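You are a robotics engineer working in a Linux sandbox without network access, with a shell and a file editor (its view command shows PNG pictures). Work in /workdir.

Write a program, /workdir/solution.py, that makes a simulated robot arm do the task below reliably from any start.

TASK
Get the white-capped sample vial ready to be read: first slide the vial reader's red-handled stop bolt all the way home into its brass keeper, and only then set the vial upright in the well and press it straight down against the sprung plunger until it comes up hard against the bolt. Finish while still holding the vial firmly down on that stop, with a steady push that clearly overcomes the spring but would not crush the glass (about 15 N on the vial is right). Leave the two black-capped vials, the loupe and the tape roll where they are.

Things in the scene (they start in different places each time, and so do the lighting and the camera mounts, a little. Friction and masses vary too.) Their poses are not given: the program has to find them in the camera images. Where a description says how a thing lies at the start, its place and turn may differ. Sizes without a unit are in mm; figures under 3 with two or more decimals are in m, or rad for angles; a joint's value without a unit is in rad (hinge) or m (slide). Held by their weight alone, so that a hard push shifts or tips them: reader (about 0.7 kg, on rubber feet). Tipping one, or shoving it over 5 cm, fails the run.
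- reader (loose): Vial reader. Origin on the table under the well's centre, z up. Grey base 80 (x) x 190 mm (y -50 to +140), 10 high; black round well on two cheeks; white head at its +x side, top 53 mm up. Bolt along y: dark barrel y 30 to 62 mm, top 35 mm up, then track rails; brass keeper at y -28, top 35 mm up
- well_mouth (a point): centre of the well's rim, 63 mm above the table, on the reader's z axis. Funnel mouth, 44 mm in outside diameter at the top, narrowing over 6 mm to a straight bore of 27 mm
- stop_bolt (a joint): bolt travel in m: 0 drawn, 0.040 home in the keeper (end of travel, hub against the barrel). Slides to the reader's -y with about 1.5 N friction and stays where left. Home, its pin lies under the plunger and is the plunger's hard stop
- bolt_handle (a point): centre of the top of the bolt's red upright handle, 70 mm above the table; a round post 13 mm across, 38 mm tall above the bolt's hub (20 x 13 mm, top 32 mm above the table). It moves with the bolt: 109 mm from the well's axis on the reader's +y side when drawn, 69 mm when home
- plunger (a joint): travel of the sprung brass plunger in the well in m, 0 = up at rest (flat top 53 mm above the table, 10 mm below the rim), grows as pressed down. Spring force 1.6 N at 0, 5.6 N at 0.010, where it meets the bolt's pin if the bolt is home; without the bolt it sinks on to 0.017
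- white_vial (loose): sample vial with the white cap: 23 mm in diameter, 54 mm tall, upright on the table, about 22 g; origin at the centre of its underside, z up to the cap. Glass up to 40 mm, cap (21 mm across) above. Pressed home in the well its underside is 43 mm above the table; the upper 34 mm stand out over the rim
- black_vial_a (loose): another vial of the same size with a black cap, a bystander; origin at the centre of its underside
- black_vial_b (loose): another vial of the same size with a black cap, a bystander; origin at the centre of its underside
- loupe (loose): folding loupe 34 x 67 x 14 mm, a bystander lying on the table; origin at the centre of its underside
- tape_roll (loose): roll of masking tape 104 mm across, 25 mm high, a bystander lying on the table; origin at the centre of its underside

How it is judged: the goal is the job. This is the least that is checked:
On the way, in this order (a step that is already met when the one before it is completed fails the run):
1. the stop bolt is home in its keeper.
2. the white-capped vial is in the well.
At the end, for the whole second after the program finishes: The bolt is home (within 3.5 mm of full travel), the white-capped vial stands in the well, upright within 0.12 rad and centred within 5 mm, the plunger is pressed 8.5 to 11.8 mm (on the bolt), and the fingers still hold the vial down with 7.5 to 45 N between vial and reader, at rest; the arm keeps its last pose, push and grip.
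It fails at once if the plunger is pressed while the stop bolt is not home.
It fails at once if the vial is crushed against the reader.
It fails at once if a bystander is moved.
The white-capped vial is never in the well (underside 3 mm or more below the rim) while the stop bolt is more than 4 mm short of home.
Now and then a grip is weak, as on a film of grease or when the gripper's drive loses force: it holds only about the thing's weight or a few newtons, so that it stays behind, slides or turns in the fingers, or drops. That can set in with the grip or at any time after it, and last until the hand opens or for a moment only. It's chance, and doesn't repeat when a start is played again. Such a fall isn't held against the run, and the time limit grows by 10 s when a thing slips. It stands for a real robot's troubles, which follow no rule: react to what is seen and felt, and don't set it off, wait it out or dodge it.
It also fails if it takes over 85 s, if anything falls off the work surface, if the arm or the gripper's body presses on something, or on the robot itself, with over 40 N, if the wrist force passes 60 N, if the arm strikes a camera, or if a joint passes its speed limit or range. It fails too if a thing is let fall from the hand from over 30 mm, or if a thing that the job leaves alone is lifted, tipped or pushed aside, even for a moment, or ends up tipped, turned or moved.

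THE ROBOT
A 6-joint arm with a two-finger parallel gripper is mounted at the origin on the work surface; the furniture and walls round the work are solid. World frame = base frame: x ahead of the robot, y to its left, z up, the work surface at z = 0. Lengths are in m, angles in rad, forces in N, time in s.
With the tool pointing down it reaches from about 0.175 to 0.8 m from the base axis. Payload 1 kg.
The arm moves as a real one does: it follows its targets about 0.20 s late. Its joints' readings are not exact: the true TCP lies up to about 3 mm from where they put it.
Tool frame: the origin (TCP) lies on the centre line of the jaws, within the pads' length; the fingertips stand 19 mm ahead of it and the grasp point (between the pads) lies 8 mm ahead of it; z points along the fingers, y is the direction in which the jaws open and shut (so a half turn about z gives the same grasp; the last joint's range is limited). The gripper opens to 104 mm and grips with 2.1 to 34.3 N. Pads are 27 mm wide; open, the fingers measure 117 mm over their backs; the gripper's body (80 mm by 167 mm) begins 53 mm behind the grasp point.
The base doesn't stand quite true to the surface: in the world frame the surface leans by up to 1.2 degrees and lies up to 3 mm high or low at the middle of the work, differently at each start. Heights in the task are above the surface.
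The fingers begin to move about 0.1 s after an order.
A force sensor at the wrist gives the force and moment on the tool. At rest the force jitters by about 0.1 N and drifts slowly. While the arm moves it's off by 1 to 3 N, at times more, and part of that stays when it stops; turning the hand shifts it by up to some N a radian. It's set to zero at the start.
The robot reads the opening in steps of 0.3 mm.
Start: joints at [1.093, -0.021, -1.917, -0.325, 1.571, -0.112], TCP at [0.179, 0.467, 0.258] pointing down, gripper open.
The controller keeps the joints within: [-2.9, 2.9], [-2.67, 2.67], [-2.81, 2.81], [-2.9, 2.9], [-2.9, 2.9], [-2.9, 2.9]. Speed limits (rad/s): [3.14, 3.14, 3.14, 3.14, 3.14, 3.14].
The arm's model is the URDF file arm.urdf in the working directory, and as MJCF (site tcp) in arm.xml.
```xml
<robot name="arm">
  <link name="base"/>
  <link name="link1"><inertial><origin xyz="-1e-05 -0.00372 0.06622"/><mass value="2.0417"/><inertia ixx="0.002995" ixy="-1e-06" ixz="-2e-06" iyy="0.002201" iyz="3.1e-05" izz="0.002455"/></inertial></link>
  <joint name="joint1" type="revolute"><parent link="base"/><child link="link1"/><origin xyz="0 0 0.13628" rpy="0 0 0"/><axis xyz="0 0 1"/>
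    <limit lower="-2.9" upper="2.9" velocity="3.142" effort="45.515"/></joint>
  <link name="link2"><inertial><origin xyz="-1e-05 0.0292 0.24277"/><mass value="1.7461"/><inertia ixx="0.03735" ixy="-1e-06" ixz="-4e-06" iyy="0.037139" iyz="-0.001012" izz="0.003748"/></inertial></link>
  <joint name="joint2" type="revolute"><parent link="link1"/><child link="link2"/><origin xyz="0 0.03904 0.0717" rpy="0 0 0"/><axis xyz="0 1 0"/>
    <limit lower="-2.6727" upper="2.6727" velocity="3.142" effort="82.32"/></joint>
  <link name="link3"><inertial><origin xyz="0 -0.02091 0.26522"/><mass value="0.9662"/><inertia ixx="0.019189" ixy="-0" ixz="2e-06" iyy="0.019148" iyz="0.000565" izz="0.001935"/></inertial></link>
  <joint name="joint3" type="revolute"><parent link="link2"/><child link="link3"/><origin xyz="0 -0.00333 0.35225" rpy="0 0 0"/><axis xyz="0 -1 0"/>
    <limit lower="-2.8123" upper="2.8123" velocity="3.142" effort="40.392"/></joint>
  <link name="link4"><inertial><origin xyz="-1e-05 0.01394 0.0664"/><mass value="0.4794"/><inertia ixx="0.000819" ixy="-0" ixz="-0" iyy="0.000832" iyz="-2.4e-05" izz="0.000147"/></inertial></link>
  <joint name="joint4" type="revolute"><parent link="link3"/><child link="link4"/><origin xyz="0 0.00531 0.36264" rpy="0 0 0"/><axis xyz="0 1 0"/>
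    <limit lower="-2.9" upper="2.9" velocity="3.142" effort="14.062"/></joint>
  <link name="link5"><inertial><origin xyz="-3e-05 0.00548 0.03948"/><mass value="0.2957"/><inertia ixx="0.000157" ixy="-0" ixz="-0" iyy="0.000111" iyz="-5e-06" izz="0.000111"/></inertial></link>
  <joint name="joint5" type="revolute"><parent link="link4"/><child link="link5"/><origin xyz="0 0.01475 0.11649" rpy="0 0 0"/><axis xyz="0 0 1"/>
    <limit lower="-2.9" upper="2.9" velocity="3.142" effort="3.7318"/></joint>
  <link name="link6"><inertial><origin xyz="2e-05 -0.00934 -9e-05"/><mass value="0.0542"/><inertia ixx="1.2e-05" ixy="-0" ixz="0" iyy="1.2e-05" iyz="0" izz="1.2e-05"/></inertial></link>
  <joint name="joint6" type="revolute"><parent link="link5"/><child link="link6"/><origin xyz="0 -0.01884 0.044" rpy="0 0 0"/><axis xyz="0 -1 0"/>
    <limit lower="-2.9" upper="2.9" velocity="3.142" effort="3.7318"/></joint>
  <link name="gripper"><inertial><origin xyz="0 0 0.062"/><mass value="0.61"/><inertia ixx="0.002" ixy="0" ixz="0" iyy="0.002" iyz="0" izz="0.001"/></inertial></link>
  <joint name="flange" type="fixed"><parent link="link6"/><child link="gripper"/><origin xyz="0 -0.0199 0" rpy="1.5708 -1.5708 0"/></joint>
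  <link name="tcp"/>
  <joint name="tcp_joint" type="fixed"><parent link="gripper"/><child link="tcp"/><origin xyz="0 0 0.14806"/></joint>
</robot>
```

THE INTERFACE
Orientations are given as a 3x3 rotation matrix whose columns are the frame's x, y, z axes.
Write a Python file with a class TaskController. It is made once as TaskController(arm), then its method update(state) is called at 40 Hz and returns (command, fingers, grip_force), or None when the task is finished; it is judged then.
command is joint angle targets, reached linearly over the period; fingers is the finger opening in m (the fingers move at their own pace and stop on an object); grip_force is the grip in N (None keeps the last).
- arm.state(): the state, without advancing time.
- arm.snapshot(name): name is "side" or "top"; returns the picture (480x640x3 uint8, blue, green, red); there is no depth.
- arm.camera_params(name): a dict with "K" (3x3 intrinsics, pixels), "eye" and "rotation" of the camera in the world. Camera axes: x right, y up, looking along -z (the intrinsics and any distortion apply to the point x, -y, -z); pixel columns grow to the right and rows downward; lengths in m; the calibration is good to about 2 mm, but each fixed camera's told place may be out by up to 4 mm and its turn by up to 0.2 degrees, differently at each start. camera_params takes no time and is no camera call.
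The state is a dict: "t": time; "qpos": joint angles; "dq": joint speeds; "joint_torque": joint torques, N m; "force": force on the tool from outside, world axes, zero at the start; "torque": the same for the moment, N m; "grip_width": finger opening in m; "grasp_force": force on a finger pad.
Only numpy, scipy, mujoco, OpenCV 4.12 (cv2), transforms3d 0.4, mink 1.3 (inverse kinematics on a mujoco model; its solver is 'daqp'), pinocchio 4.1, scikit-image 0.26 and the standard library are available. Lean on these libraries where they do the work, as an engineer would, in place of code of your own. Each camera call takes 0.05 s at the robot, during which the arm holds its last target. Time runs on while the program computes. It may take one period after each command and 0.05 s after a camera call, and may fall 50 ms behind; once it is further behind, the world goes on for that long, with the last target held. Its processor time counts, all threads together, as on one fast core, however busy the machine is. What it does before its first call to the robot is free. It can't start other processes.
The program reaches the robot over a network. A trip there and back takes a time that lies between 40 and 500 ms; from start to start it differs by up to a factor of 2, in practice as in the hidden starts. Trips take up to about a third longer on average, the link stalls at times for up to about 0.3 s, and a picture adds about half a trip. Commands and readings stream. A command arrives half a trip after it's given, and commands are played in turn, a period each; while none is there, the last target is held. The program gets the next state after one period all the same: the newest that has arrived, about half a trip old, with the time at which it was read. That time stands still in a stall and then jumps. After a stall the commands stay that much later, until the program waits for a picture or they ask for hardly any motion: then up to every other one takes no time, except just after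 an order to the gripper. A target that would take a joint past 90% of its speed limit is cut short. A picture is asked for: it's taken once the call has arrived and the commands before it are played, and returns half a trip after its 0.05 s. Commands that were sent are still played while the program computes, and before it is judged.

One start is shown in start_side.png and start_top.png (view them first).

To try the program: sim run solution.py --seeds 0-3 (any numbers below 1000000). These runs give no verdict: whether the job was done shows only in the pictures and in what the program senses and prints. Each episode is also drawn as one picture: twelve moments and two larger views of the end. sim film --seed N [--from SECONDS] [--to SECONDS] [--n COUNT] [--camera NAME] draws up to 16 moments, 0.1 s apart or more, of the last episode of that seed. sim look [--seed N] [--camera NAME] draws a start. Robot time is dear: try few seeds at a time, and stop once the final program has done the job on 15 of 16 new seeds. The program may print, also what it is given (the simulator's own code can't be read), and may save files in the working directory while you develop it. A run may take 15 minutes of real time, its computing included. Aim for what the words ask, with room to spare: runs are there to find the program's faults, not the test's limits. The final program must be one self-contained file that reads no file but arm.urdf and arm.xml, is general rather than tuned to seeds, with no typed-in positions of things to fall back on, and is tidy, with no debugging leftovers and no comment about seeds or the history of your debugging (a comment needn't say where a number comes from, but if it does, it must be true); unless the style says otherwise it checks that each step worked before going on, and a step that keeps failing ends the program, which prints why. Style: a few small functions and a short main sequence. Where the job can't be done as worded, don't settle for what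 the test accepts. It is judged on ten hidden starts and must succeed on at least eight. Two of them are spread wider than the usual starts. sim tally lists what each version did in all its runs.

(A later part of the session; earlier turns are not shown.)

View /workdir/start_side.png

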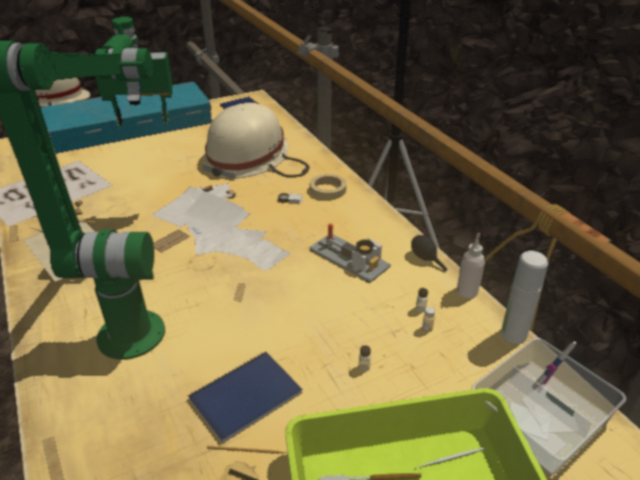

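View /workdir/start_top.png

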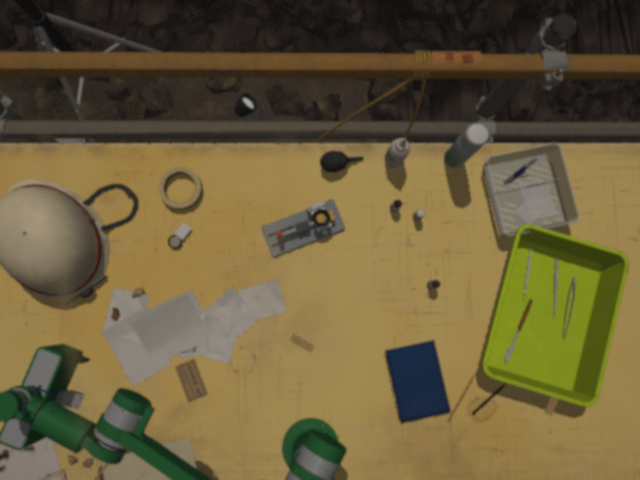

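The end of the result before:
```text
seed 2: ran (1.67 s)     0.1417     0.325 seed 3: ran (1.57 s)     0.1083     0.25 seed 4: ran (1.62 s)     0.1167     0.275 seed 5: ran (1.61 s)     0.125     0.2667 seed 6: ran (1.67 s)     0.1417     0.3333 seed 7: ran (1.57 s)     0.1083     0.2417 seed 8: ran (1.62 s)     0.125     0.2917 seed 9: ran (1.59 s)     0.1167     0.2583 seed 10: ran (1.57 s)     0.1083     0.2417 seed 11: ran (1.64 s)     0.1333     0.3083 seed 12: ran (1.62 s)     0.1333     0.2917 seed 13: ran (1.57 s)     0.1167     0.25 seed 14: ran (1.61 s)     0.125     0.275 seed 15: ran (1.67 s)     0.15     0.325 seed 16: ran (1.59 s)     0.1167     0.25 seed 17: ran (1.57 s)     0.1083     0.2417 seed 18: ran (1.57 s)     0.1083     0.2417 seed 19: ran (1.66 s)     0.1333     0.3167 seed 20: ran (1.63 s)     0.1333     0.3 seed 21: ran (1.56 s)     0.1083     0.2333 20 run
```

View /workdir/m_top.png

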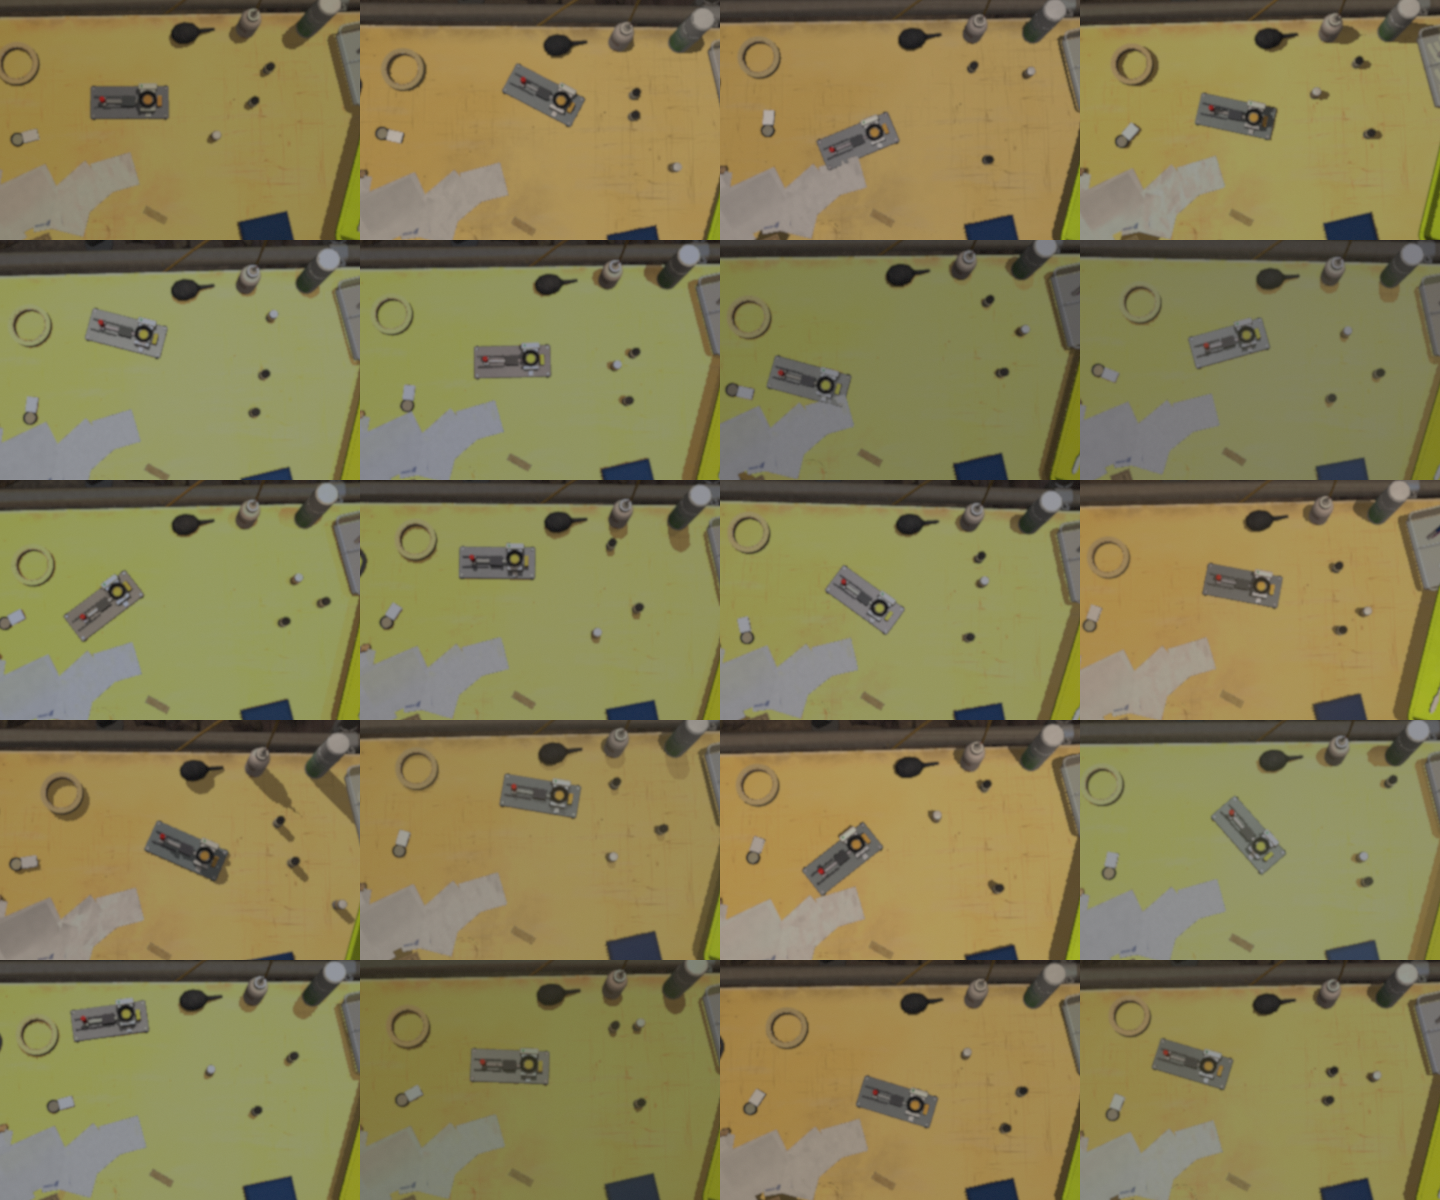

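```bash
cd /workdir; python -c "
import cv2,numpy as np,pickle
D=[pickle.load(open(f'data/g{i}.pkl','rb')) for i in range(22)]
rows=[]
for i in (3,7,12,13):
  d=D[i]; rows.append(np.hstack([d['top'][0][150:300,270:510],d['side'][0][180:330,280:520]]))
cv2.imwrite('z.png',cv2.resize(np.vstack(rows),None,fx=3,fy=3,interpolation=cv2.INTER_CUBIC))"
```

View /workdir/z.png

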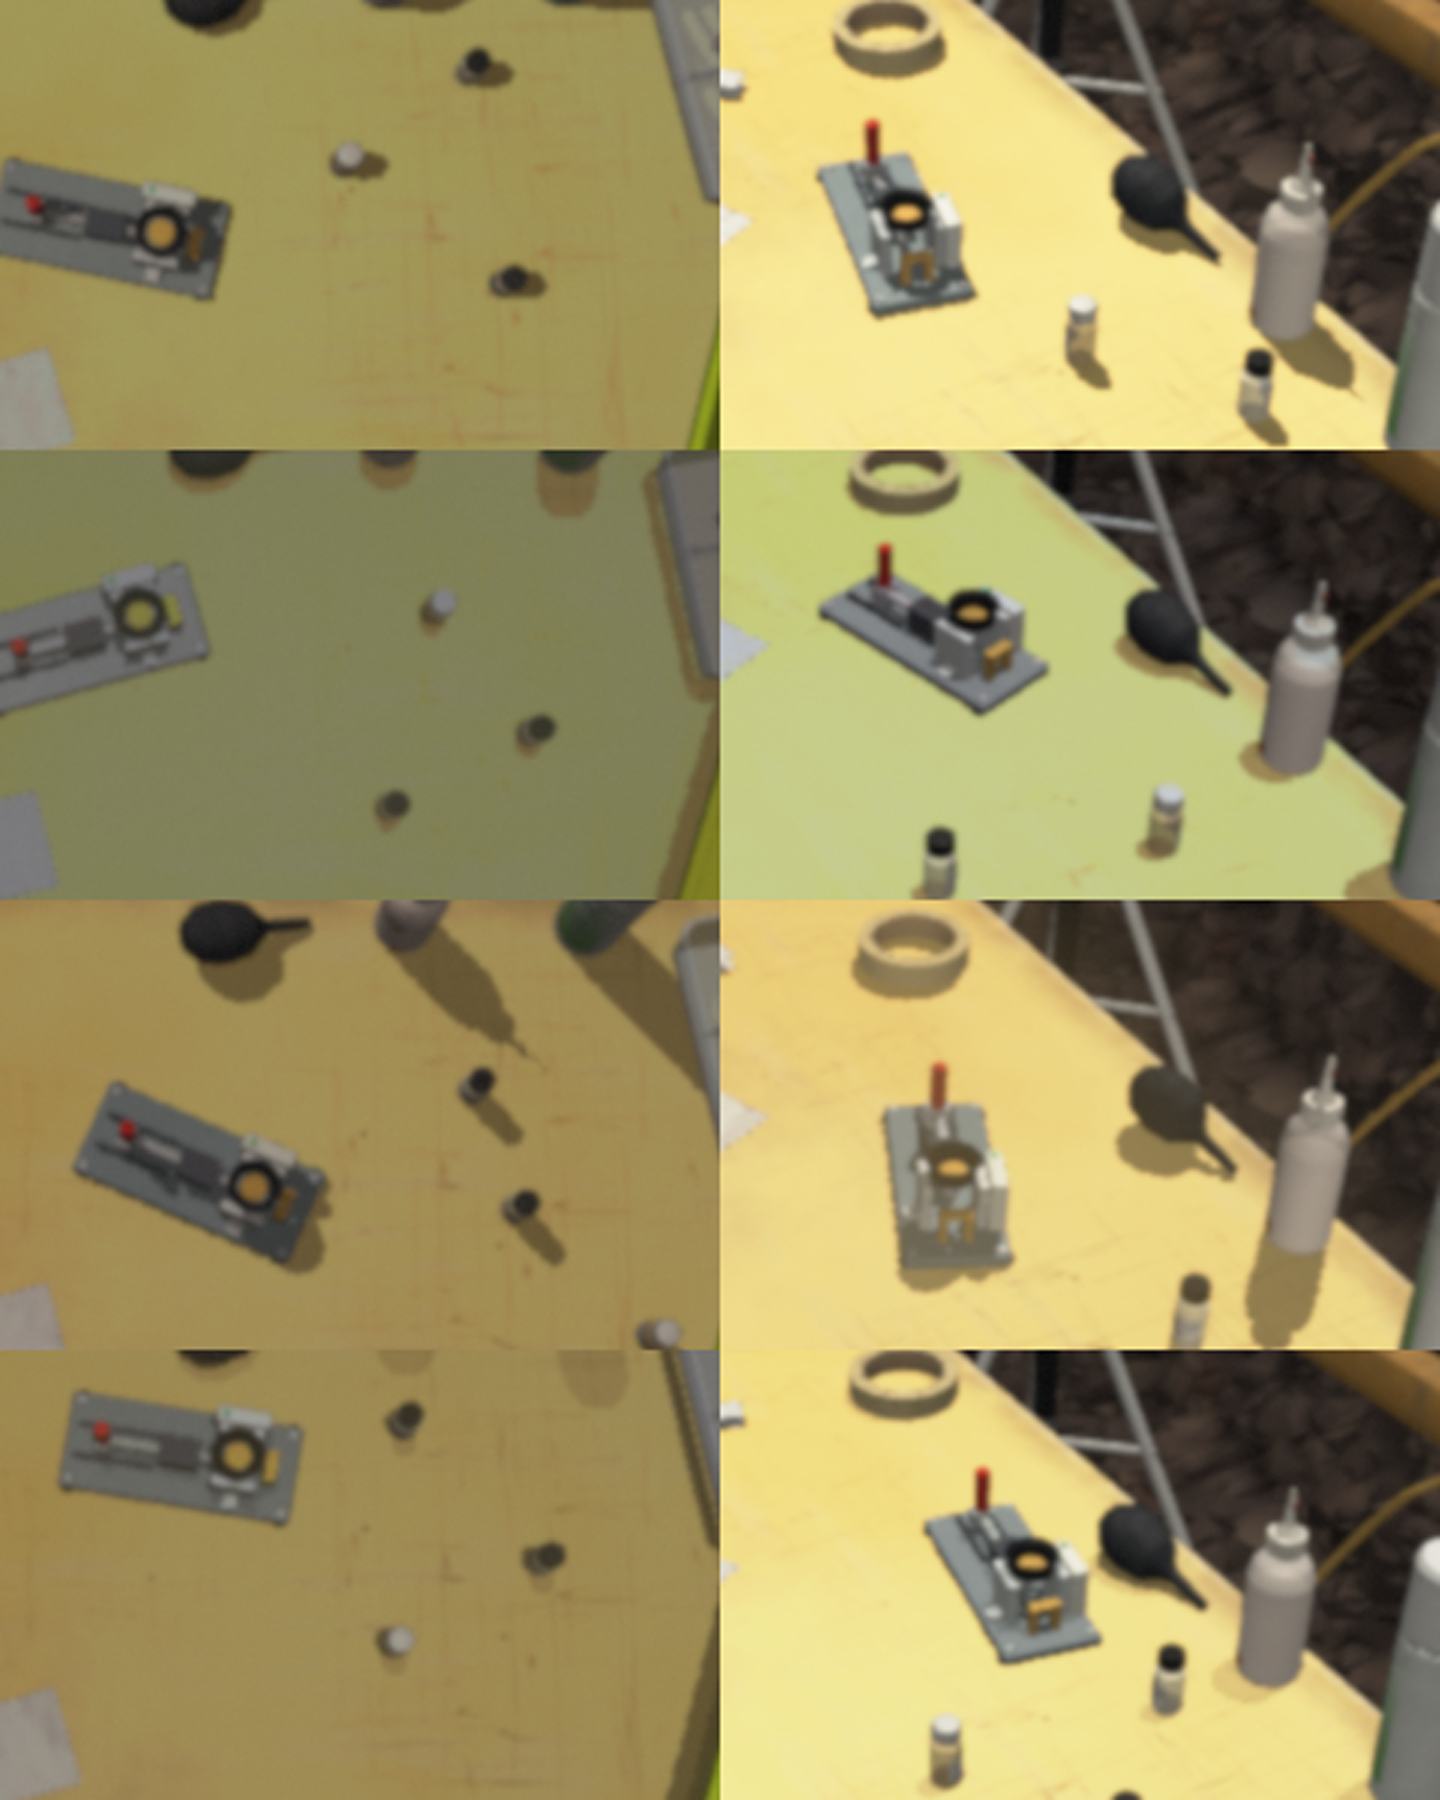

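```bash
cd /workdir; cat > vis.py <<'E'
import cv2, numpy as np
from scipy import ndimage
ORIGIN=np.array([0.10,-0.55]); SHAPE=(1100,700)
def plan(img,cam,z):
    P=cam["K"]@np.diag([1,-1,-1.])@cam["rotation"].T
    H=P@np.column_stack([[1e-3,0,0],[0,1e-3,0],np.r_[ORIGIN,z]-cam["eye"]])
    return cv2.warpPerspective(img.astype(np.float32),H,SHAPE[::-1],flags=cv2.INTER_CUBIC|cv2.WARP_INVERSE_MAP,borderMode=cv2.BORDER_REPLICATE)
def ring(a,b):
    n=int(b)+1; r=np.hypot(*np.mgrid[-n:n+1,-n:n+1])
    return (np.clip(b+.5-r,0,1)*np.clip(r-a+.5 if a else 1,0,1)).astype(np.float32)
def mean(im,a,b):
    k=ring(a,b); return cv2.filter2D(im,-1,k/k.sum())
def around(im,r,n=12):
    return np.stack([np.roll(im,(round(r*np.sin(a)),round(r*np.cos(a))),(0,1)) for a in np.arange(n)*2*np.pi/n])
def peaks(s,n=2):
    s=s.copy();o=[]
    for _ in range(n):
        j,i=np.unravel_index(s.argmax(),s.shape);o.append((i,j,round(float(s[j,i]),2)));cv2.circle(s,(int(i),int(j)),25,float(s.min()),-1)
    return [(int(a),int(b),c) for a,b,c in o]
if __name__=="__main__":
  import pickle,time
  for i in range(22):
    d=pickle.load(open(f'data/g{i}.pkl','rb')); t=time.process_time()
    top=plan(d['top'][0],d['top_p'],.058); lvl=np.median(top[...,1])
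    g=mean(top[...,2],0,2)/lvl
    s=mean(g,0,10)-around(g,17.5).max(0)
    s2=np.minimum(mean(g,0,10),mean(g,24,28))-around(g,17.5).max(0)
    top=plan(d['top'][0],d['top_p'],.070); r=mean(top[...,2]-top[...,1],0,5)/lvl
    h=r-around(r,16).max(0)
    top=plan(d['top'][0],d['top_p'],.054); b=mean(top[...,0],0,7)/lvl
    w=b-around(b,19).max(0)
    side=plan(d['side'][0],d['side_p'],.054); b=mean(side[...,0],0,7)/np.median(side[...,1]); ws=b-around(b,22).max(0)
    p=peaks(w); j=p[0]; loc=ws[j[1]-20:j[1]+21,j[0]-20:j[0]+21]
    print(i,peaks(s2),peaks(h),p,peaks(loc,1),round(time.process_time()-t,2))
E
python vis.py
```

```text
0 [(410, 587, 0.41), (419, 697, 0.07)] [(411, 692, 0.7), (407, 587, 0.26)] [(325, 427, 0.34), (330, 861, 0.22)] [(24, 11, 0.27)] 0.42
1 [(439, 481, 0.44), (422, 460, 0.03)] [(485, 572, 0.63), (436, 485, 0.23)] [(284, 214, 0.36), (353, 873, 0.33)] [(13, 17, 0.32)] 0.27
2 [(343, 582, 0.5), (355, 556, 0.07)] [(302, 680, 0.59), (341, 581, 0.25)] [(485, 206, 0.37), (382, 833, 0.32)] [(18, 18, 0.29)] 0.28
3 [(381, 531, 0.32), (8, 667, 0.02)] [(405, 633, 0.56), (378, 533, 0.22)] [(439, 382, 0.33), (6, 993, 0.31)] [(16, 21, 0.31)] 0.28
4 [(462, 593, 0.4), (566, 488, 0.02)] [(489, 691, 0.51), (209, 992, 0.17)] [(501, 284, 0.36), (305, 857, 0.26)] [(23, 18, 0.32)] 0.28
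5 [(387, 537, 0.32), (568, 488, 0.02)] [(385, 645, 0.52), (210, 991, 0.2)] [(368, 331, 0.41), (311, 828, 0.26)] [(19, 16, 0.31)] 0.28
6 [(312, 669, 0.4), (343, 776, 0.02)] [(341, 771, 0.53), (210, 992, 0.16)] [(437, 200, 0.36), (298, 855, 0.29)] [(12, 16, 0.31)] 0.3
7 [(434, 544, 0.33), (690, 332, 0.02)] [(403, 638, 0.44), (211, 990, 0.15)] [(449, 301, 0.33), (4, 995, 0.31)] [(23, 24, 0.34)] 0.29
8 [(409, 659, 0.4), (570, 489, 0.02)] [(350, 739, 0.5), (209, 991, 0.22)] [(432, 224, 0.38), (355, 897, 0.31)] [(21, 13, 0.29)] 0.29
9 [(483, 597, 0.38), (687, 340, 0.02)] [(481, 698, 0.53), (216, 991, 0.16)] [(309, 398, 0.38), (353, 883, 0.27)] [(11, 21, 0.28)] 0.28
10 [(362, 562, 0.44), (47, 850, 0.03)] [(420, 649, 0.55), (210, 992, 0.16)] [(435, 309, 0.41), (313, 882, 0.27)] [(19, 24, 0.31)] 0.29
11 [(411, 493, 0.37), (402, 467, 0.06)] [(430, 594, 0.52), (408, 495, 0.18)] [(342, 240, 0.39), (356, 893, 0.24)] [(19, 22, 0.24)] 0.3
12 [(358, 464, 0.33), (402, 569, 0.04)] [(400, 564, 0.58), (357, 467, 0.22)] [(699, 689, 0.39), (250, 148, 0.35)] [(0, 16, -0.08)] 0.3
13 [(471, 478, 0.39), (462, 452, 0.08)] [(490, 584, 0.56), (469, 478, 0.17)] [(323, 355, 0.4), (377, 848, 0.3)] [(17, 19, 0.26)] 0.29
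14 [(386, 627, 0.47), (399, 603, 0.02)] [(322, 707, 0.71), (381, 625, 0.25)] [(698, 689, 0.38), (449, 434, 0.37)] [(21, 40, -0.03)] 0.32
15 [(362, 524, 0.3), (569, 491, 0.02)] [(440, 591, 0.44), (208, 993, 0.15)] [(337, 287, 0.33), (334, 874, 0.24)] [(15, 8, 0.31)] 0.29
16 [(535, 652, 0.41), (685, 334, 0.02)] [(518, 753, 0.54), (208, 987, 0.18)] [(399, 447, 0.37), (318, 793, 0.28)] [(23, 24, 0.3)] 0.3
17 [(400, 547, 0.36), (686, 342, 0.01)] [(406, 654, 0.5), (207, 993, 0.17)] [(494, 283, 0.33), (7, 1001, 0.26)] [(17, 10, 0.29)] 0.28
18 [(321, 496, 0.49), (311, 471, 0.12)] [(349, 591, 0.6), (317, 497, 0.28)] [(447, 370, 0.36), (342, 874, 0.29)] [(20, 21, 0.27)] 0.28
19 [(421, 639, 0.34), (409, 609, 0.07)] [(452, 740, 0.47), (418, 639, 0.18)] [(389, 238, 0.41), (337, 857, 0.26)] [(17, 11, 0.27)] 0.29
20 [(458, 595, 0.36), (462, 568, 0.06)] [(421, 692, 0.64), (454, 594, 0.22)] [(681, 1092, 0.3), (359, 239, 0.3)] [(13, 6, 0.03)] 0.27
21 [(410, 502, 0.29), (389, 480, 0.05)] [(477, 580, 0.48), (214, 996, 0.13)] [(533, 328, 0.37), (348, 879, 0.27)] [(8, 11, 0.29)] 0.3
```

```bash
cd /workdir; cat > exp1.py <<'E'
import numpy as np, mujoco, mink, pickle, cv2, sys
E
sed '/^if __name__/,$d' vis.py >> exp1.py; cat >> exp1.py <<'E'
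def down(a): 
    y=np.array([np.cos(a),np.sin(a),0]);z=np.array([0,0,-1.]);return np.column_stack([np.cross(y,z),y,z])
class TaskController:
    def __init__(s,arm):
        s.m=mujoco.MjModel.from_xml_path("arm.xml"); s.c=mink.Configuration(s.m); s.d=mujoco.MjData(s.m)
        s.task=mink.FrameTask("tcp","site",1.,.3); s.arm=arm; s.st=arm.state(); s.q=s.st["qpos"].copy()
        s.w=.1;s.f=3.;s.log=[];s.g=s.main();s.tag="";s.p=s.fk(s.q)[0];R=s.fk(s.q)[1];s.a=np.arctan2(R[1,1],R[0,1]);s.pics=[]
    def fk(s,q):
        s.d.qpos[:]=q;mujoco.mj_kinematics(s.m,s.d);R=s.d.site_xmat[0].reshape(3,3).copy();return s.d.site_xpos[0]+.019*R[:,2],R
    def ik(s,p,a):
        R=down(a);s.c.update(s.q);s.task.set_target(mink.SE3.from_rotation_and_translation(mink.SO3.from_matrix(R),p-.019*R[:,2]))
        for _ in range(2): s.c.integrate_inplace(mink.solve_ik(s.c,[s.task],1.,"daqp",1e-6),1.)
        s.q=s.c.q.copy();s.p=p;s.a=a
    def move(s,p,a=None,v=.2,lin=False):
        p0,a0=s.p,s.a;a=a0 if a is None else a
        T=max(np.linalg.norm(p-p0)/v,abs(a-a0)/1.2,.3);n=int(T*40)
        for i in range(1,n+1):
            u=i/n;u=u if lin else u*u*(3-2*u);s.ik(p0+(p-p0)*u,a0+(a-a0)*u);yield
    def wait(s,T):
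        for _ in range(int(T*40)): yield
    def rep(s,t):
        p=s.fk(s.st["qpos"])[0];print(t,round(s.st["t"],2),"err",np.round((p-s.p)*1e3,2),"p",np.round(p*1e3,1),"F",s.st["force"].round(2),"w",round(s.st["grip_width"]*1e3,1),round(s.st["grasp_force"],2))
    def see(s):
        im=s.arm.snapshot("top");cam=s.arm.camera_params("top");s.pics.append((im,s.arm.snapshot("side")))
        top=plan(im,cam,.058); lvl=np.median(top[...,1]);g=mean(top[...,2],0,2)/lvl
        w=peaks(np.minimum(mean(g,0,10),mean(g,24,28))-around(g,17.5).max(0))[0]
        top=plan(im,cam,.070); r=mean(top[...,2]-top[...,1],0,5)/lvl;h=peaks(r-around(r,16).max(0))[0]
        w=np.r_[ORIGIN+np.array(w[:2])*1e-3,0];h=np.r_[ORIGIN+np.array(h[:2])*1e-3,0];print("well",w,"handle",h,np.linalg.norm(w-h));return w,h
    def main(s):
        w,h=s.see();u=(w-h)/np.linalg.norm(w-h);Z=np.array([0,0,1.]);a=np.arctan2(u[1],u[0]);a+=np.pi*round((s.a-a)/np.pi)
        home=(s.p,s.a);s.w=0
        yield from s.move(h+.12*Z,a);yield from s.move(h+.085*Z,v=.06);yield from s.wait(.6);s.rep("above")
        f0=s.st["force"].copy();s.tag="touch"
        while s.st["force"][2]-f0[2]<4 and s.p[2]>.055: s.ik(s.p-Z*.008/40,s.a);yield
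        s.rep("hit");yield from s.wait(.8);s.rep("rest");zt=s.fk(s.st["qpos"])[0][2]
        s.tag="up";yield from s.move(h+(zt+.012)*Z,v=.05);s.w=.05;yield from s.wait(.8);s.rep("up")
        b=a+np.pi/2*(1 if home[1]>a else -1);n=np.array([np.cos(b),np.sin(b),0])
        yield from s.move(h+(zt+.012)*Z+.008*n,b);yield from s.move(h+(zt-.022)*Z+.008*n,v=.05);yield from s.wait(.6);s.rep("side")
        s.tag="probe";s.w=0;s.f=2.1;yield from s.wait(1.5);s.rep("probed");s.tag="";s.w=.05;yield from s.wait(.8)
        yield from s.move(h+(zt-.022)*Z-.008*n,v=.05);yield from s.wait(.6);s.rep("side2")
        s.tag="probe2";s.w=0;s.f=2.1;yield from s.wait(1.5);s.rep("probed2");s.tag="";s.w=.05;yield from s.wait(.8)
        yield from s.move(h+(zt-.022)*Z,a);s.tag="push";yield from s.move(h+(zt-.022)*Z+.048*u,v=.03);yield from s.wait(.6);s.rep("pushed")
        s.tag="close";s.w=0;yield from s.wait(1.5);s.rep("closed");s.f=3.;yield from s.wait(.8);s.rep("closed3");s.tag="";s.w=.05;yield from s.wait(.6)
        yield from s.move(s.p+.07*Z);yield from s.move(np.array([.25,-.3,.2]));yield from s.wait(.4);s.see()
    def update(s,st):
        s.st=st
        try: next(s.g)
        except StopIteration:
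            pickle.dump((s.log,s.pics),open("exp1.pkl","wb"));return None
        s.log.append((s.tag,st["t"],*s.p,*s.fk(st["qpos"])[0],*st["force"],st["grip_width"],st["grasp_force"],s.w))
        return s.q,s.w,s.f
E
sim run exp1.py --seeds 3; python -c "
import pickle,numpy as np
np.set_printoptions(linewidth=200,suppress=True,precision=2)
L,_=pickle.load(open('exp1.pkl','rb'))
for tag,k in (('touch',3),('probe',2),('push',3),('close',3)):
  A=np.array([l[1:] for l in L if l[0]==tag]);A[:,1:7]*=1e3;A[:,[10,12]]*=1e3;print(tag);print(A[::k])"
```

```text
seed 3: ran (26.92 s, 0.25 s of it while the program computed)
  peaks (forces smoothed over 0.04 s; joint_speed as a share of its limit): {'wrist_N': 19.72, 'joint_speed': 0.56}
  printed:
    well [0.443 0.032 0.   ] handle [0.402 0.13  0.   ] 0.10623088063270501
    above 3.62 err [0.08 0.07 0.2 ] p [402.1 130.1  85.2] F [ 0.32 -1.3  -0.33] w 0.3 0.0
    hit 5.92 err [0.26 0.08 2.5 ] p [402.3 130.1  69.1] F [-2.59 -1.88  4.01] w 0.3 2.2
    rest 6.72 err [0.9  0.37 2.15] p [402.9 130.4  68.8] F [-10.53  -4.56  15.83] w 0.3 7.96
    up 7.82 err [-0.   -0.17 -0.09] p [402.  129.8  80.7] F [ 0.4  -1.37 -0.47] w 50.0 0.0
    side 10.39 err [0.07 0.02 0.15] p [409.4 133.1  46.9] F [-1.26  0.27 -0.27] w 50.0 0.0
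    probed 11.9 err [-0.41 -0.23 -0.29] p [409.  132.9  46.5] F [-4.84 -1.97  3.08] w 16.3 2.06
    side2 13.6 err [0.16 0.12 0.04] p [394.8 127.   46.8] F [-0.99  0.44 -0.7 ] w 50.0 0.0
    probed2 15.1 err [-0.2   0.46  0.07] p [394.4 127.4  46.8] F [-2.38  0.07  0.96] w 13.0 2.1
    pushed 19.39 err [0.13 0.05 0.13] p [420.7  85.8  46.9] F [ 1.39  0.87 -0.53] w 50.0 0.81
    closed 20.89 err [-0.1   0.94  0.01] p [420.4  86.7  46.8] F [-1.45  2.67  2.58] w 24.6 2.1
    closed3 21.7 err [ 0.19 -0.72  0.02] p [420.7  85.   46.8] F [-0.32  0.53  1.99] w 13.0 3.0
    well [0.443 0.016 0.   ] handle [0.411 0.077 0.   ] 0.06888396039717806
seed 3 drawn, picture: /workdir/pics/film_23_3.png
1 run
touch
[[  3.62 402.   130.    84.8  402.08 130.07  85.2    0.32  -1.3   -0.33   0.33   0.     0.  ]
 [  3.7  402.   130.    84.2  402.06 130.05  85.12   0.21  -1.35  -0.32   0.33   0.     0.  ]
 [  3.77 402.   130.    83.6  402.06 130.04  85.08   0.34  -1.3   -0.24   0.33   0.     0.  ]
 [  3.85 402.   130.    83.   402.06 130.03  84.85   0.12  -1.35  -0.25   0.33   0.     0.  ]
 [  3.92 402.   130.    82.4  402.04 130.02  84.46   0.41  -1.07  -0.09   0.33   0.     0.  ]
 [  3.99 402.   130.    81.8  402.02 130.01  84.01   0.43  -1.21  -0.27   0.33   0.     0.  ]
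 [  4.08 402.   130.    81.2  402.01 130.01  83.41   0.12  -1.2   -0.16   0.33   0.     0.  ]
 [  4.14 402.   130.    80.6  402.   130.01  82.89   0.38  -1.26  -0.25   0.33   0.     0.  ]
 [  4.22 402.   130.    80.   402.   130.    82.24   0.49  -1.1   -0.08   0.33   0.     0.  ]
 [  4.3  402.   130.    79.4  402.   129.99  81.64   0.43  -1.16  -0.02   0.33   0.     0.  ]
 [  4.37 402.   130.    78.8  402.   130.    81.12   0.2   -1.42  -0.06   0.33   0.     0.  ]
 [  4.45 402.   130.    78.2  402.   130.    80.45  -0.    -1.3    0.11   0.33   0.     0.  ]
 [  4.53 402.   130.    77.6  402.   130.    79.85   0.1   -1.26   0.15   0.33   0.     0.  ]
 [  4.6  402.   130.    77.   402.01 130.    79.26   0.21  -1.33   0.1    0.33   0.     0.  ]
 [  4.67 402.   130.    76.4  402.   130.    78.66   0.14  -1.11  -0.04   0.33   0.     0.  ]
 [  4.74 402.   130.    75.8  402.   130.    78.12   0.19  -1.09  -0.17   0.33   0.     0.  ]
 [  4.82 402.   130.    75.2  402.   130.    77.52   0.08  -0.89  -0.11   0.33   0.     0.  ]
 [  4.9  402.   130.    74.6  402.   130.    76.86  -0.    -0.94  -0.15   0.33   0.     0.  ]
 [  4.97 402.   130.    74.   402.   130.01  76.26   0.03  -1.03  -0.25   0.33   0.     0.  ]
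 [  5.04 402.   130.    73.4  402.   130.    75.73   0.35  -1.14  -0.37   0.33   0.     0.  ]
 [  5.12 402.   130.    72.8  402.   130.01  75.06   0.61  -1.24  -0.25   0.33   0.     0.  ]
 [  5.2  402.   130.    72.2  402.   130.    74.46   0.36  -1.19  -0.43   0.33   0.     0.  ]
 [  5.28 402.   130.    71.6  402.01 130.    73.86   0.46  -1.02  -0.51   0.33   0.     0.  ]
 [  5.34 402.   130.    71.   402.   130.    73.32   0.35  -1.08  -0.33   0.33   0.     0.  ]
 [  5.42 402.   130.    70.4  402.   130.    72.66   0.4   -1.12  -0.22   0.33   0.     0.  ]
 [  5.5  402.   130.    69.8  402.   130.    72.06   0.44  -1.31  -0.39   0.33   0.     0.  ]
 [  5.58 402.   130.    69.2  402.01 130.    71.46   0.63  -1.2   -0.22   0.33   0.     0.  ]
 [  5.65 402.   130.    68.6  402.   130.    70.86   0.73  -1.15  -0.2    0.33   0.     0.  ]
 [  5.72 402.   130.    68.   402.01 130.    70.27   0.61  -1.3    0.1    0.33   0.     0.  ]
 [  5.8  402.   130.    67.4  402.   130.    69.66   0.69  -1.27  -0.28   0.33   0.     0.  ]
 [  5.88 402.   130.    66.8  402.14 130.04  69.22  -0.63  -1.3    1.64   0.33   0.97   0.  ]
 [  5.94 402.   130.    66.6  402.33 130.09  69.05  -3.23  -2.03   5.41   0.33   2.89   0.  ]
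 [  6.02 402.   130.    66.6  402.48 130.23  68.96  -5.33  -3.53   8.66   0.33   4.51   0.  ]
 [  6.1  402.   130.    66.6  402.71 130.26  68.84  -8.29  -3.75  12.7    0.33   6.46   0.  ]
 [  6.17 402.   130.    66.6  402.8  130.33  68.8   -9.45  -4.35  14.28   0.33   7.19   0.  ]
 [  6.25 402.   130.    66.6  402.85 130.35  68.78 -10.1   -4.52  15.11   0.33   7.57   0.  ]
 [  6.33 402.   130.    66.6  402.87 130.36  68.76 -10.31  -4.52  15.47   0.33   7.78   0.  ]
 [  6.4  402.   130.    66.6  402.89 130.37  68.75 -10.38  -4.55  15.63   0.33   7.87   0.  ]
 [  6.47 402.   130.    66.6  402.89 130.37  68.75 -10.61  -4.66  15.72   0.33   7.92   0.  ]
 [  6.54 402.   130.    66.6  402.9  130.37  68.75 -10.56  -4.58  15.79   0.33   7.94   0.  ]
 [  6.62 402.   130.    66.6  402.9  130.37  68.75 -10.55  -4.58  15.88   0.33   7.95   0.  ]
 [  6.69 402.   130.    66.6  402.91 130.37  68.75 -10.63  -4.55  15.8    0.33   7.95   0.  ]]
probe
[[ 10.39 409.38 133.09  46.75 409.45 133.11  46.9   -1.26   0.27  -0.27  49.95   0.     0.  ]
 [ 10.45 409.38 133.09  46.75 409.44 133.11  46.87  -1.31   0.21  -0.3   49.95   0.     0.  ]
 [ 10.49 409.38 133.09  46.75 409.43 133.1   46.84  -1.45   0.18  -0.17  49.95   0.     0.  ]
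 [ 10.54 409.38 133.09  46.75 409.42 133.1   46.82  -1.27   0.31  -0.12  49.95   0.     0.  ]
 [ 10.6  409.38 133.09  46.75 409.41 133.1   46.8   -1.27   0.31  -0.26  46.62   0.     0.  ]
 [ 10.65 409.38 133.09  46.75 409.41 133.1   46.79  -1.37   0.29  -0.37  36.3    0.     0.  ]
 [ 10.69 409.38 133.09  46.75 409.39 133.1   46.78  -1.27   0.24  -0.24  25.64   0.     0.  ]
 [ 10.75 409.38 133.09  46.75 408.92 132.72  46.44  -5.9   -0.8    3.53  16.65   2.26   0.  ]
 [ 10.8  409.38 133.09  46.75 408.84 132.73  46.44  -4.99  -1.58   4.01  15.98   2.08   0.  ]
 [ 10.84 409.38 133.09  46.75 408.88 132.7   46.43  -5.27  -0.73   3.99  15.98   2.05   0.  ]
 [ 10.9  409.38 133.09  46.75 408.9  132.72  46.43  -5.26  -0.97   4.14  16.32   2.05   0.  ]
 [ 10.94 409.38 133.09  46.75 408.89 132.73  46.43  -5.12  -1.14   4.23  16.32   2.05   0.  ]
 [ 11.   409.38 133.09  46.75 408.9  132.74  46.42  -5.03  -0.96   4.18  16.32   2.05   0.  ]
 [ 11.04 409.38 133.09  46.75 408.91 132.74  46.42  -5.21  -0.95   4.22  16.32   2.05   0.  ]
 [ 11.08 409.38 133.09  46.75 408.92 132.75  46.43  -5.08  -0.95   4.09  16.32   2.05   0.  ]
 [ 11.08 409.38 133.09  46.75 408.92 132.75  46.43  -5.08  -0.95   4.09  16.32   2.05   0.  ]
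 [ 11.2  409.38 133.09  46.75 408.91 132.77  46.42  -5.08  -1.1    4.19  16.32   2.05   0.  ]
 [ 11.25 409.38 133.09  46.75 408.92 132.78  46.43  -5.15  -1.18   4.13  16.32   2.05   0.  ]
 [ 11.3  409.38 133.09  46.75 408.92 132.78  46.42  -5.06  -1.35   4.01  16.32   2.05   0.  ]
 [ 11.35 409.38 133.09  46.75 408.92 132.79  46.42  -5.03  -1.3    3.96  16.32   2.05   0.  ]
 [ 11.4  409.38 133.09  46.75 408.92 132.8   46.43  -4.94  -1.38   3.92  16.32   2.05   0.  ]
 [ 11.45 409.38 133.09  46.75 408.92 132.8   46.43  -5.    -1.36   3.89  16.32   2.05   0.  ]
 [ 11.5  409.38 133.09  46.75 408.92 132.8   46.43  -5.    -1.48   3.8   16.32   2.05   0.  ]
 [ 11.54 409.38 133.09  46.75 408.93 132.81  46.44  -4.97  -1.65   3.85  16.32   2.05   0.  ]
 [ 11.6  409.38 133.09  46.75 408.93 132.82  46.44  -4.95  -1.76   3.72  16.32   2.05   0.  ]
 [ 11.65 409.38 133.09  46.75 408.93 132.82  46.44  -4.93  -1.71   3.74  16.32   2.05   0.  ]
 [ 11.7  409.38 133.09  46.75 408.93 132.83  46.44  -4.88  -1.82   3.73  16.32   2.05   0.  ]
 [ 11.75 409.38 133.09  46.75 408.93 132.83  46.44  -4.92  -1.88   3.63  16.32   2.05   0.  ]
 [ 11.8  409.38 133.09  46.75 408.94 132.84  46.45  -4.93  -1.8    3.47  16.32   2.05   0.  ]
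 [ 11.84 409.38 133.09  46.75 408.95 132.85  46.45  -4.88  -1.8    3.22  16.32   2.06   0.  ]]
push
[[ 17.2  402.01 129.97  46.75 400.44 128.66  46.94   0.73  -0.6   -0.54  49.95   0.    50.  ]
 [ 17.27 402.21 129.5   46.75 400.79 128.8   46.93   0.73  -1.83  -1.28  49.95   0.    50.  ]
 [ 17.35 402.62 128.53  46.75 401.03 128.91  46.93   0.4   -1.3   -0.29  49.95   0.    50.  ]
 [ 17.42 403.22 127.09  46.75 401.18 128.94  46.93   0.14  -1.43  -0.46  49.95   0.    50.  ]
 [ 17.5  403.98 125.26  46.75 401.4  128.97  46.91   0.27  -1.31  -0.65  49.95   0.    50.  ]
 [ 17.57 404.89 123.08  46.75 401.78 128.85  46.9    0.23  -1.01  -0.45  49.95   0.    50.  ]
 [ 17.65 405.93 120.61  46.75 402.26 128.42  46.87   0.56  -1.31  -0.46  49.95   0.    50.  ]
 [ 17.73 407.06 117.9   46.75 402.82 127.65  46.83   0.81  -1.11  -0.08  49.95   0.    50.  ]
 [ 17.8  408.27 115.01  46.75 403.68 125.79  46.79   0.59  -1.05   0.05  49.95   0.    50.  ]
 [ 17.88 409.54 111.99  46.75 404.77 123.37  46.77   0.17  -0.75  -0.42  49.95   0.    50.  ]
 [ 17.95 410.83 108.9   46.75 405.94 120.65  46.76   0.19  -1.07  -0.39  49.95   0.    50.  ]
 [ 18.02 412.13 105.79  46.75 407.17 117.71  46.75   0.31  -1.49  -0.1   49.95   0.    50.  ]
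 [ 18.1  413.42 102.71  46.75 408.15 115.61  46.68  -0.78   0.33  -0.05  49.95   0.81  50.  ]
 [ 18.18 414.66  99.73  46.75 409.53 112.67  46.73   1.38   0.14  -0.97  49.95   0.88  50.  ]
 [ 18.25 415.85  96.89  46.75 410.94 109.42  46.76   1.58   1.15  -1.36  49.95   0.89  50.  ]
 [ 18.32 416.95  94.26  46.75 412.31 106.15  46.78   1.6    1.36  -0.74  49.95   0.89  50.  ]
 [ 18.39 417.95  91.88  46.75 413.46 103.31  46.8    0.89   0.79  -1.09  49.95   0.89  50.  ]
 [ 18.47 418.82  89.81  46.75 414.71 100.24  46.81   1.     1.28  -1.48  49.95   0.88  50.  ]
 [ 18.55 419.53  88.1   46.75 416.01  97.05  46.83   1.77   1.4   -1.4   49.95   0.88  50.  ]
 [ 18.62 420.07  86.81  46.75 417.09  94.43  46.84   1.51   1.41  -1.09  49.95   0.88  50.  ]
 [ 18.69 420.41  86.    46.75 417.95  92.34  46.85   0.95   1.49  -1.49  49.95   0.87  50.  ]
 [ 18.77 420.53  85.72  46.75 418.87  90.1   46.85   1.33   1.09  -1.4   49.95   0.86  50.  ]
 [ 18.84 420.53  85.72  46.75 419.47  88.65  46.86   1.26   1.27  -1.15  49.95   0.85  50.  ]
 [ 18.93 420.53  85.72  46.75 420.02  87.3   46.86   1.63   1.1   -0.97  49.95   0.84  50.  ]
 [ 18.99 420.53  85.72  46.75 420.29  86.63  46.86   1.36   1.09  -0.9   49.95   0.83  50.  ]
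 [ 19.07 420.53  85.72  46.75 420.49  86.16  46.87   1.44   0.99  -0.82  49.95   0.82  50.  ]
 [ 19.15 420.53  85.72  46.75 420.58  85.97  46.88   1.52   1.08  -1.02  49.95   0.82  50.  ]
 [ 19.23 420.53  85.72  46.75 420.61  85.87  46.88   1.39   0.99  -0.91  49.95   0.82  50.  ]
 [ 19.3  420.53  85.72  46.75 420.63  85.84  46.88   1.49   1.1   -0.72  49.95   0.82  50.  ]
 [ 19.38 420.53  85.72  46.75 420.65  85.78  46.88   1.3    0.91  -0.41  49.95   0.82  50.  ]]
close
[[ 19.39 420.53  85.72  46.75 420.65  85.77  46.88   1.39   0.87  -0.53  49.95   0.81   0.  ]
 [ 19.48 420.53  85.72  46.75 420.65  85.75  46.88   1.43   0.94  -0.48  49.95   0.82   0.  ]
 [ 19.55 420.53  85.72  46.75 420.65  85.75  46.88   1.47   0.95  -0.51  49.95   0.82   0.  ]
 [ 19.62 420.53  85.72  46.75 420.63  85.93  46.87   1.41   1.97  -0.56  45.62   0.95   0.  ]
 [ 19.69 420.53  85.72  46.75 420.33  86.9   46.73  -2.07   4.06   2.77  31.97   2.35   0.  ]
 [ 19.77 420.53  85.72  46.75 420.46  86.54  46.8   -0.5    1.61   2.08  27.64   1.99   0.  ]
 [ 19.84 420.53  85.72  46.75 420.46  86.53  46.79  -0.49   2.08   2.03  25.31   1.99   0.  ]
 [ 19.92 420.53  85.72  46.75 420.43  86.65  46.78  -1.31   2.54   2.54  24.64   2.07   0.  ]
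 [ 19.99 420.53  85.72  46.75 420.4   86.75  46.76  -1.46   3.47   2.75  24.64   2.17   0.  ]
 [ 20.07 420.53  85.72  46.75 420.43  86.64  46.78  -1.16   2.98   2.25  24.64   2.08   0.  ]
 [ 20.14 420.53  85.72  46.75 420.44  86.62  46.79  -1.15   2.55   2.03  24.98   2.06   0.  ]
 [ 20.22 420.53  85.72  46.75 420.43  86.64  46.78  -1.22   2.64   2.22  24.64   2.07   0.  ]
 [ 20.3  420.53  85.72  46.75 420.41  86.7   46.77  -1.54   3.01   2.36  24.64   2.13   0.  ]
 [ 20.37 420.53  85.72  46.75 420.41  86.69  46.77  -1.51   2.89   2.42  24.64   2.12   0.  ]
 [ 20.44 420.53  85.72  46.75 420.41  86.66  46.77  -1.46   2.75   2.22  24.64   2.09   0.  ]
 [ 20.52 420.53  85.72  46.75 420.42  86.66  46.78  -1.33   2.83   2.26  24.64   2.09   0.  ]
 [ 20.59 420.53  85.72  46.75 420.42  86.67  46.77  -1.25   2.77   2.2   24.64   2.1    0.  ]
 [ 20.67 420.53  85.72  46.75 420.42  86.67  46.78  -1.42   2.7    2.24  24.64   2.1    0.  ]
 [ 20.75 420.53  85.72  46.75 420.42  86.66  46.78  -1.43   2.7    2.22  24.64   2.09   0.  ]
 [ 20.82 420.53  85.72  46.75 420.43  86.66  46.77  -1.46   2.77   2.43  24.64   2.1    0.  ]
 [ 20.89 420.53  85.72  46.75 420.43  86.66  46.77  -1.45   2.67   2.58  24.64   2.1    0.  ]
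 [ 20.98 420.53  85.72  46.75 420.43  86.66  46.77  -1.45   2.75   2.59  24.64   2.1    0.  ]
 [ 21.04 420.53  85.72  46.75 420.41  87.15  46.78  -1.46   3.43   2.65  18.32   2.74   0.  ]
 [ 21.12 420.53  85.72  46.75 420.73  85.    46.78  -0.09   0.11   1.64  12.99   3.     0.  ]
 [ 21.2  420.53  85.72  46.75 420.72  84.99  46.78  -0.15   0.49   1.87  12.99   3.01   0.  ]
 [ 21.27 420.53  85.72  46.75 420.73  84.99  46.78  -0.31   0.5    1.88  12.99   3.     0.  ]
 [ 21.34 420.53  85.72  46.75 420.72  84.99  46.78  -0.31   0.48   1.88  12.99   3.     0.  ]
 [ 21.43 420.53  85.72  46.75 420.72  84.99  46.78  -0.27   0.45   2.03  12.99   3.     0.  ]
 [ 21.5  420.53  85.72  46.75 420.73  84.99  46.78  -0.39   0.5    1.97  12.99   3.     0.  ]
 [ 21.57 420.53  85.72  46.75 420.73  84.99  46.78  -0.32   0.46   1.98  12.99   3.     0.  ]
 [ 21.65 420.53  85.72  46.75 420.72  85.    46.78  -0.41   0.43   1.89  12.99   3.     0.  ]]
```

View /workdir/pics/film_23_3.png

```bash
cd /workdir; sim film --seed 3 --from 10.5 --to 22 --n 12 --camera side
```

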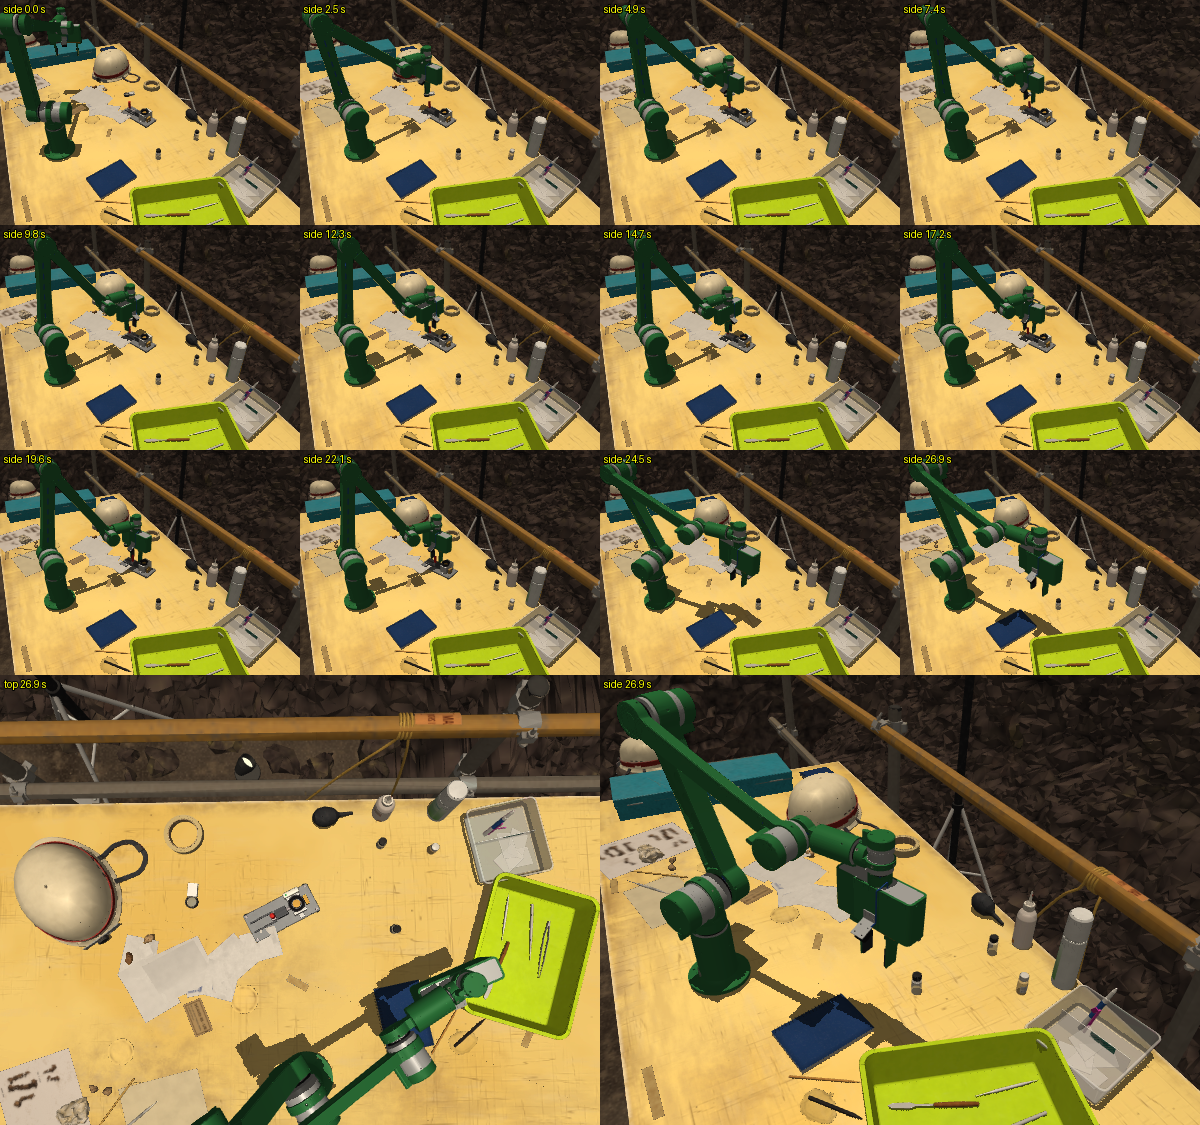

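```text
picture: /workdir/pics/part_0_3.png
```

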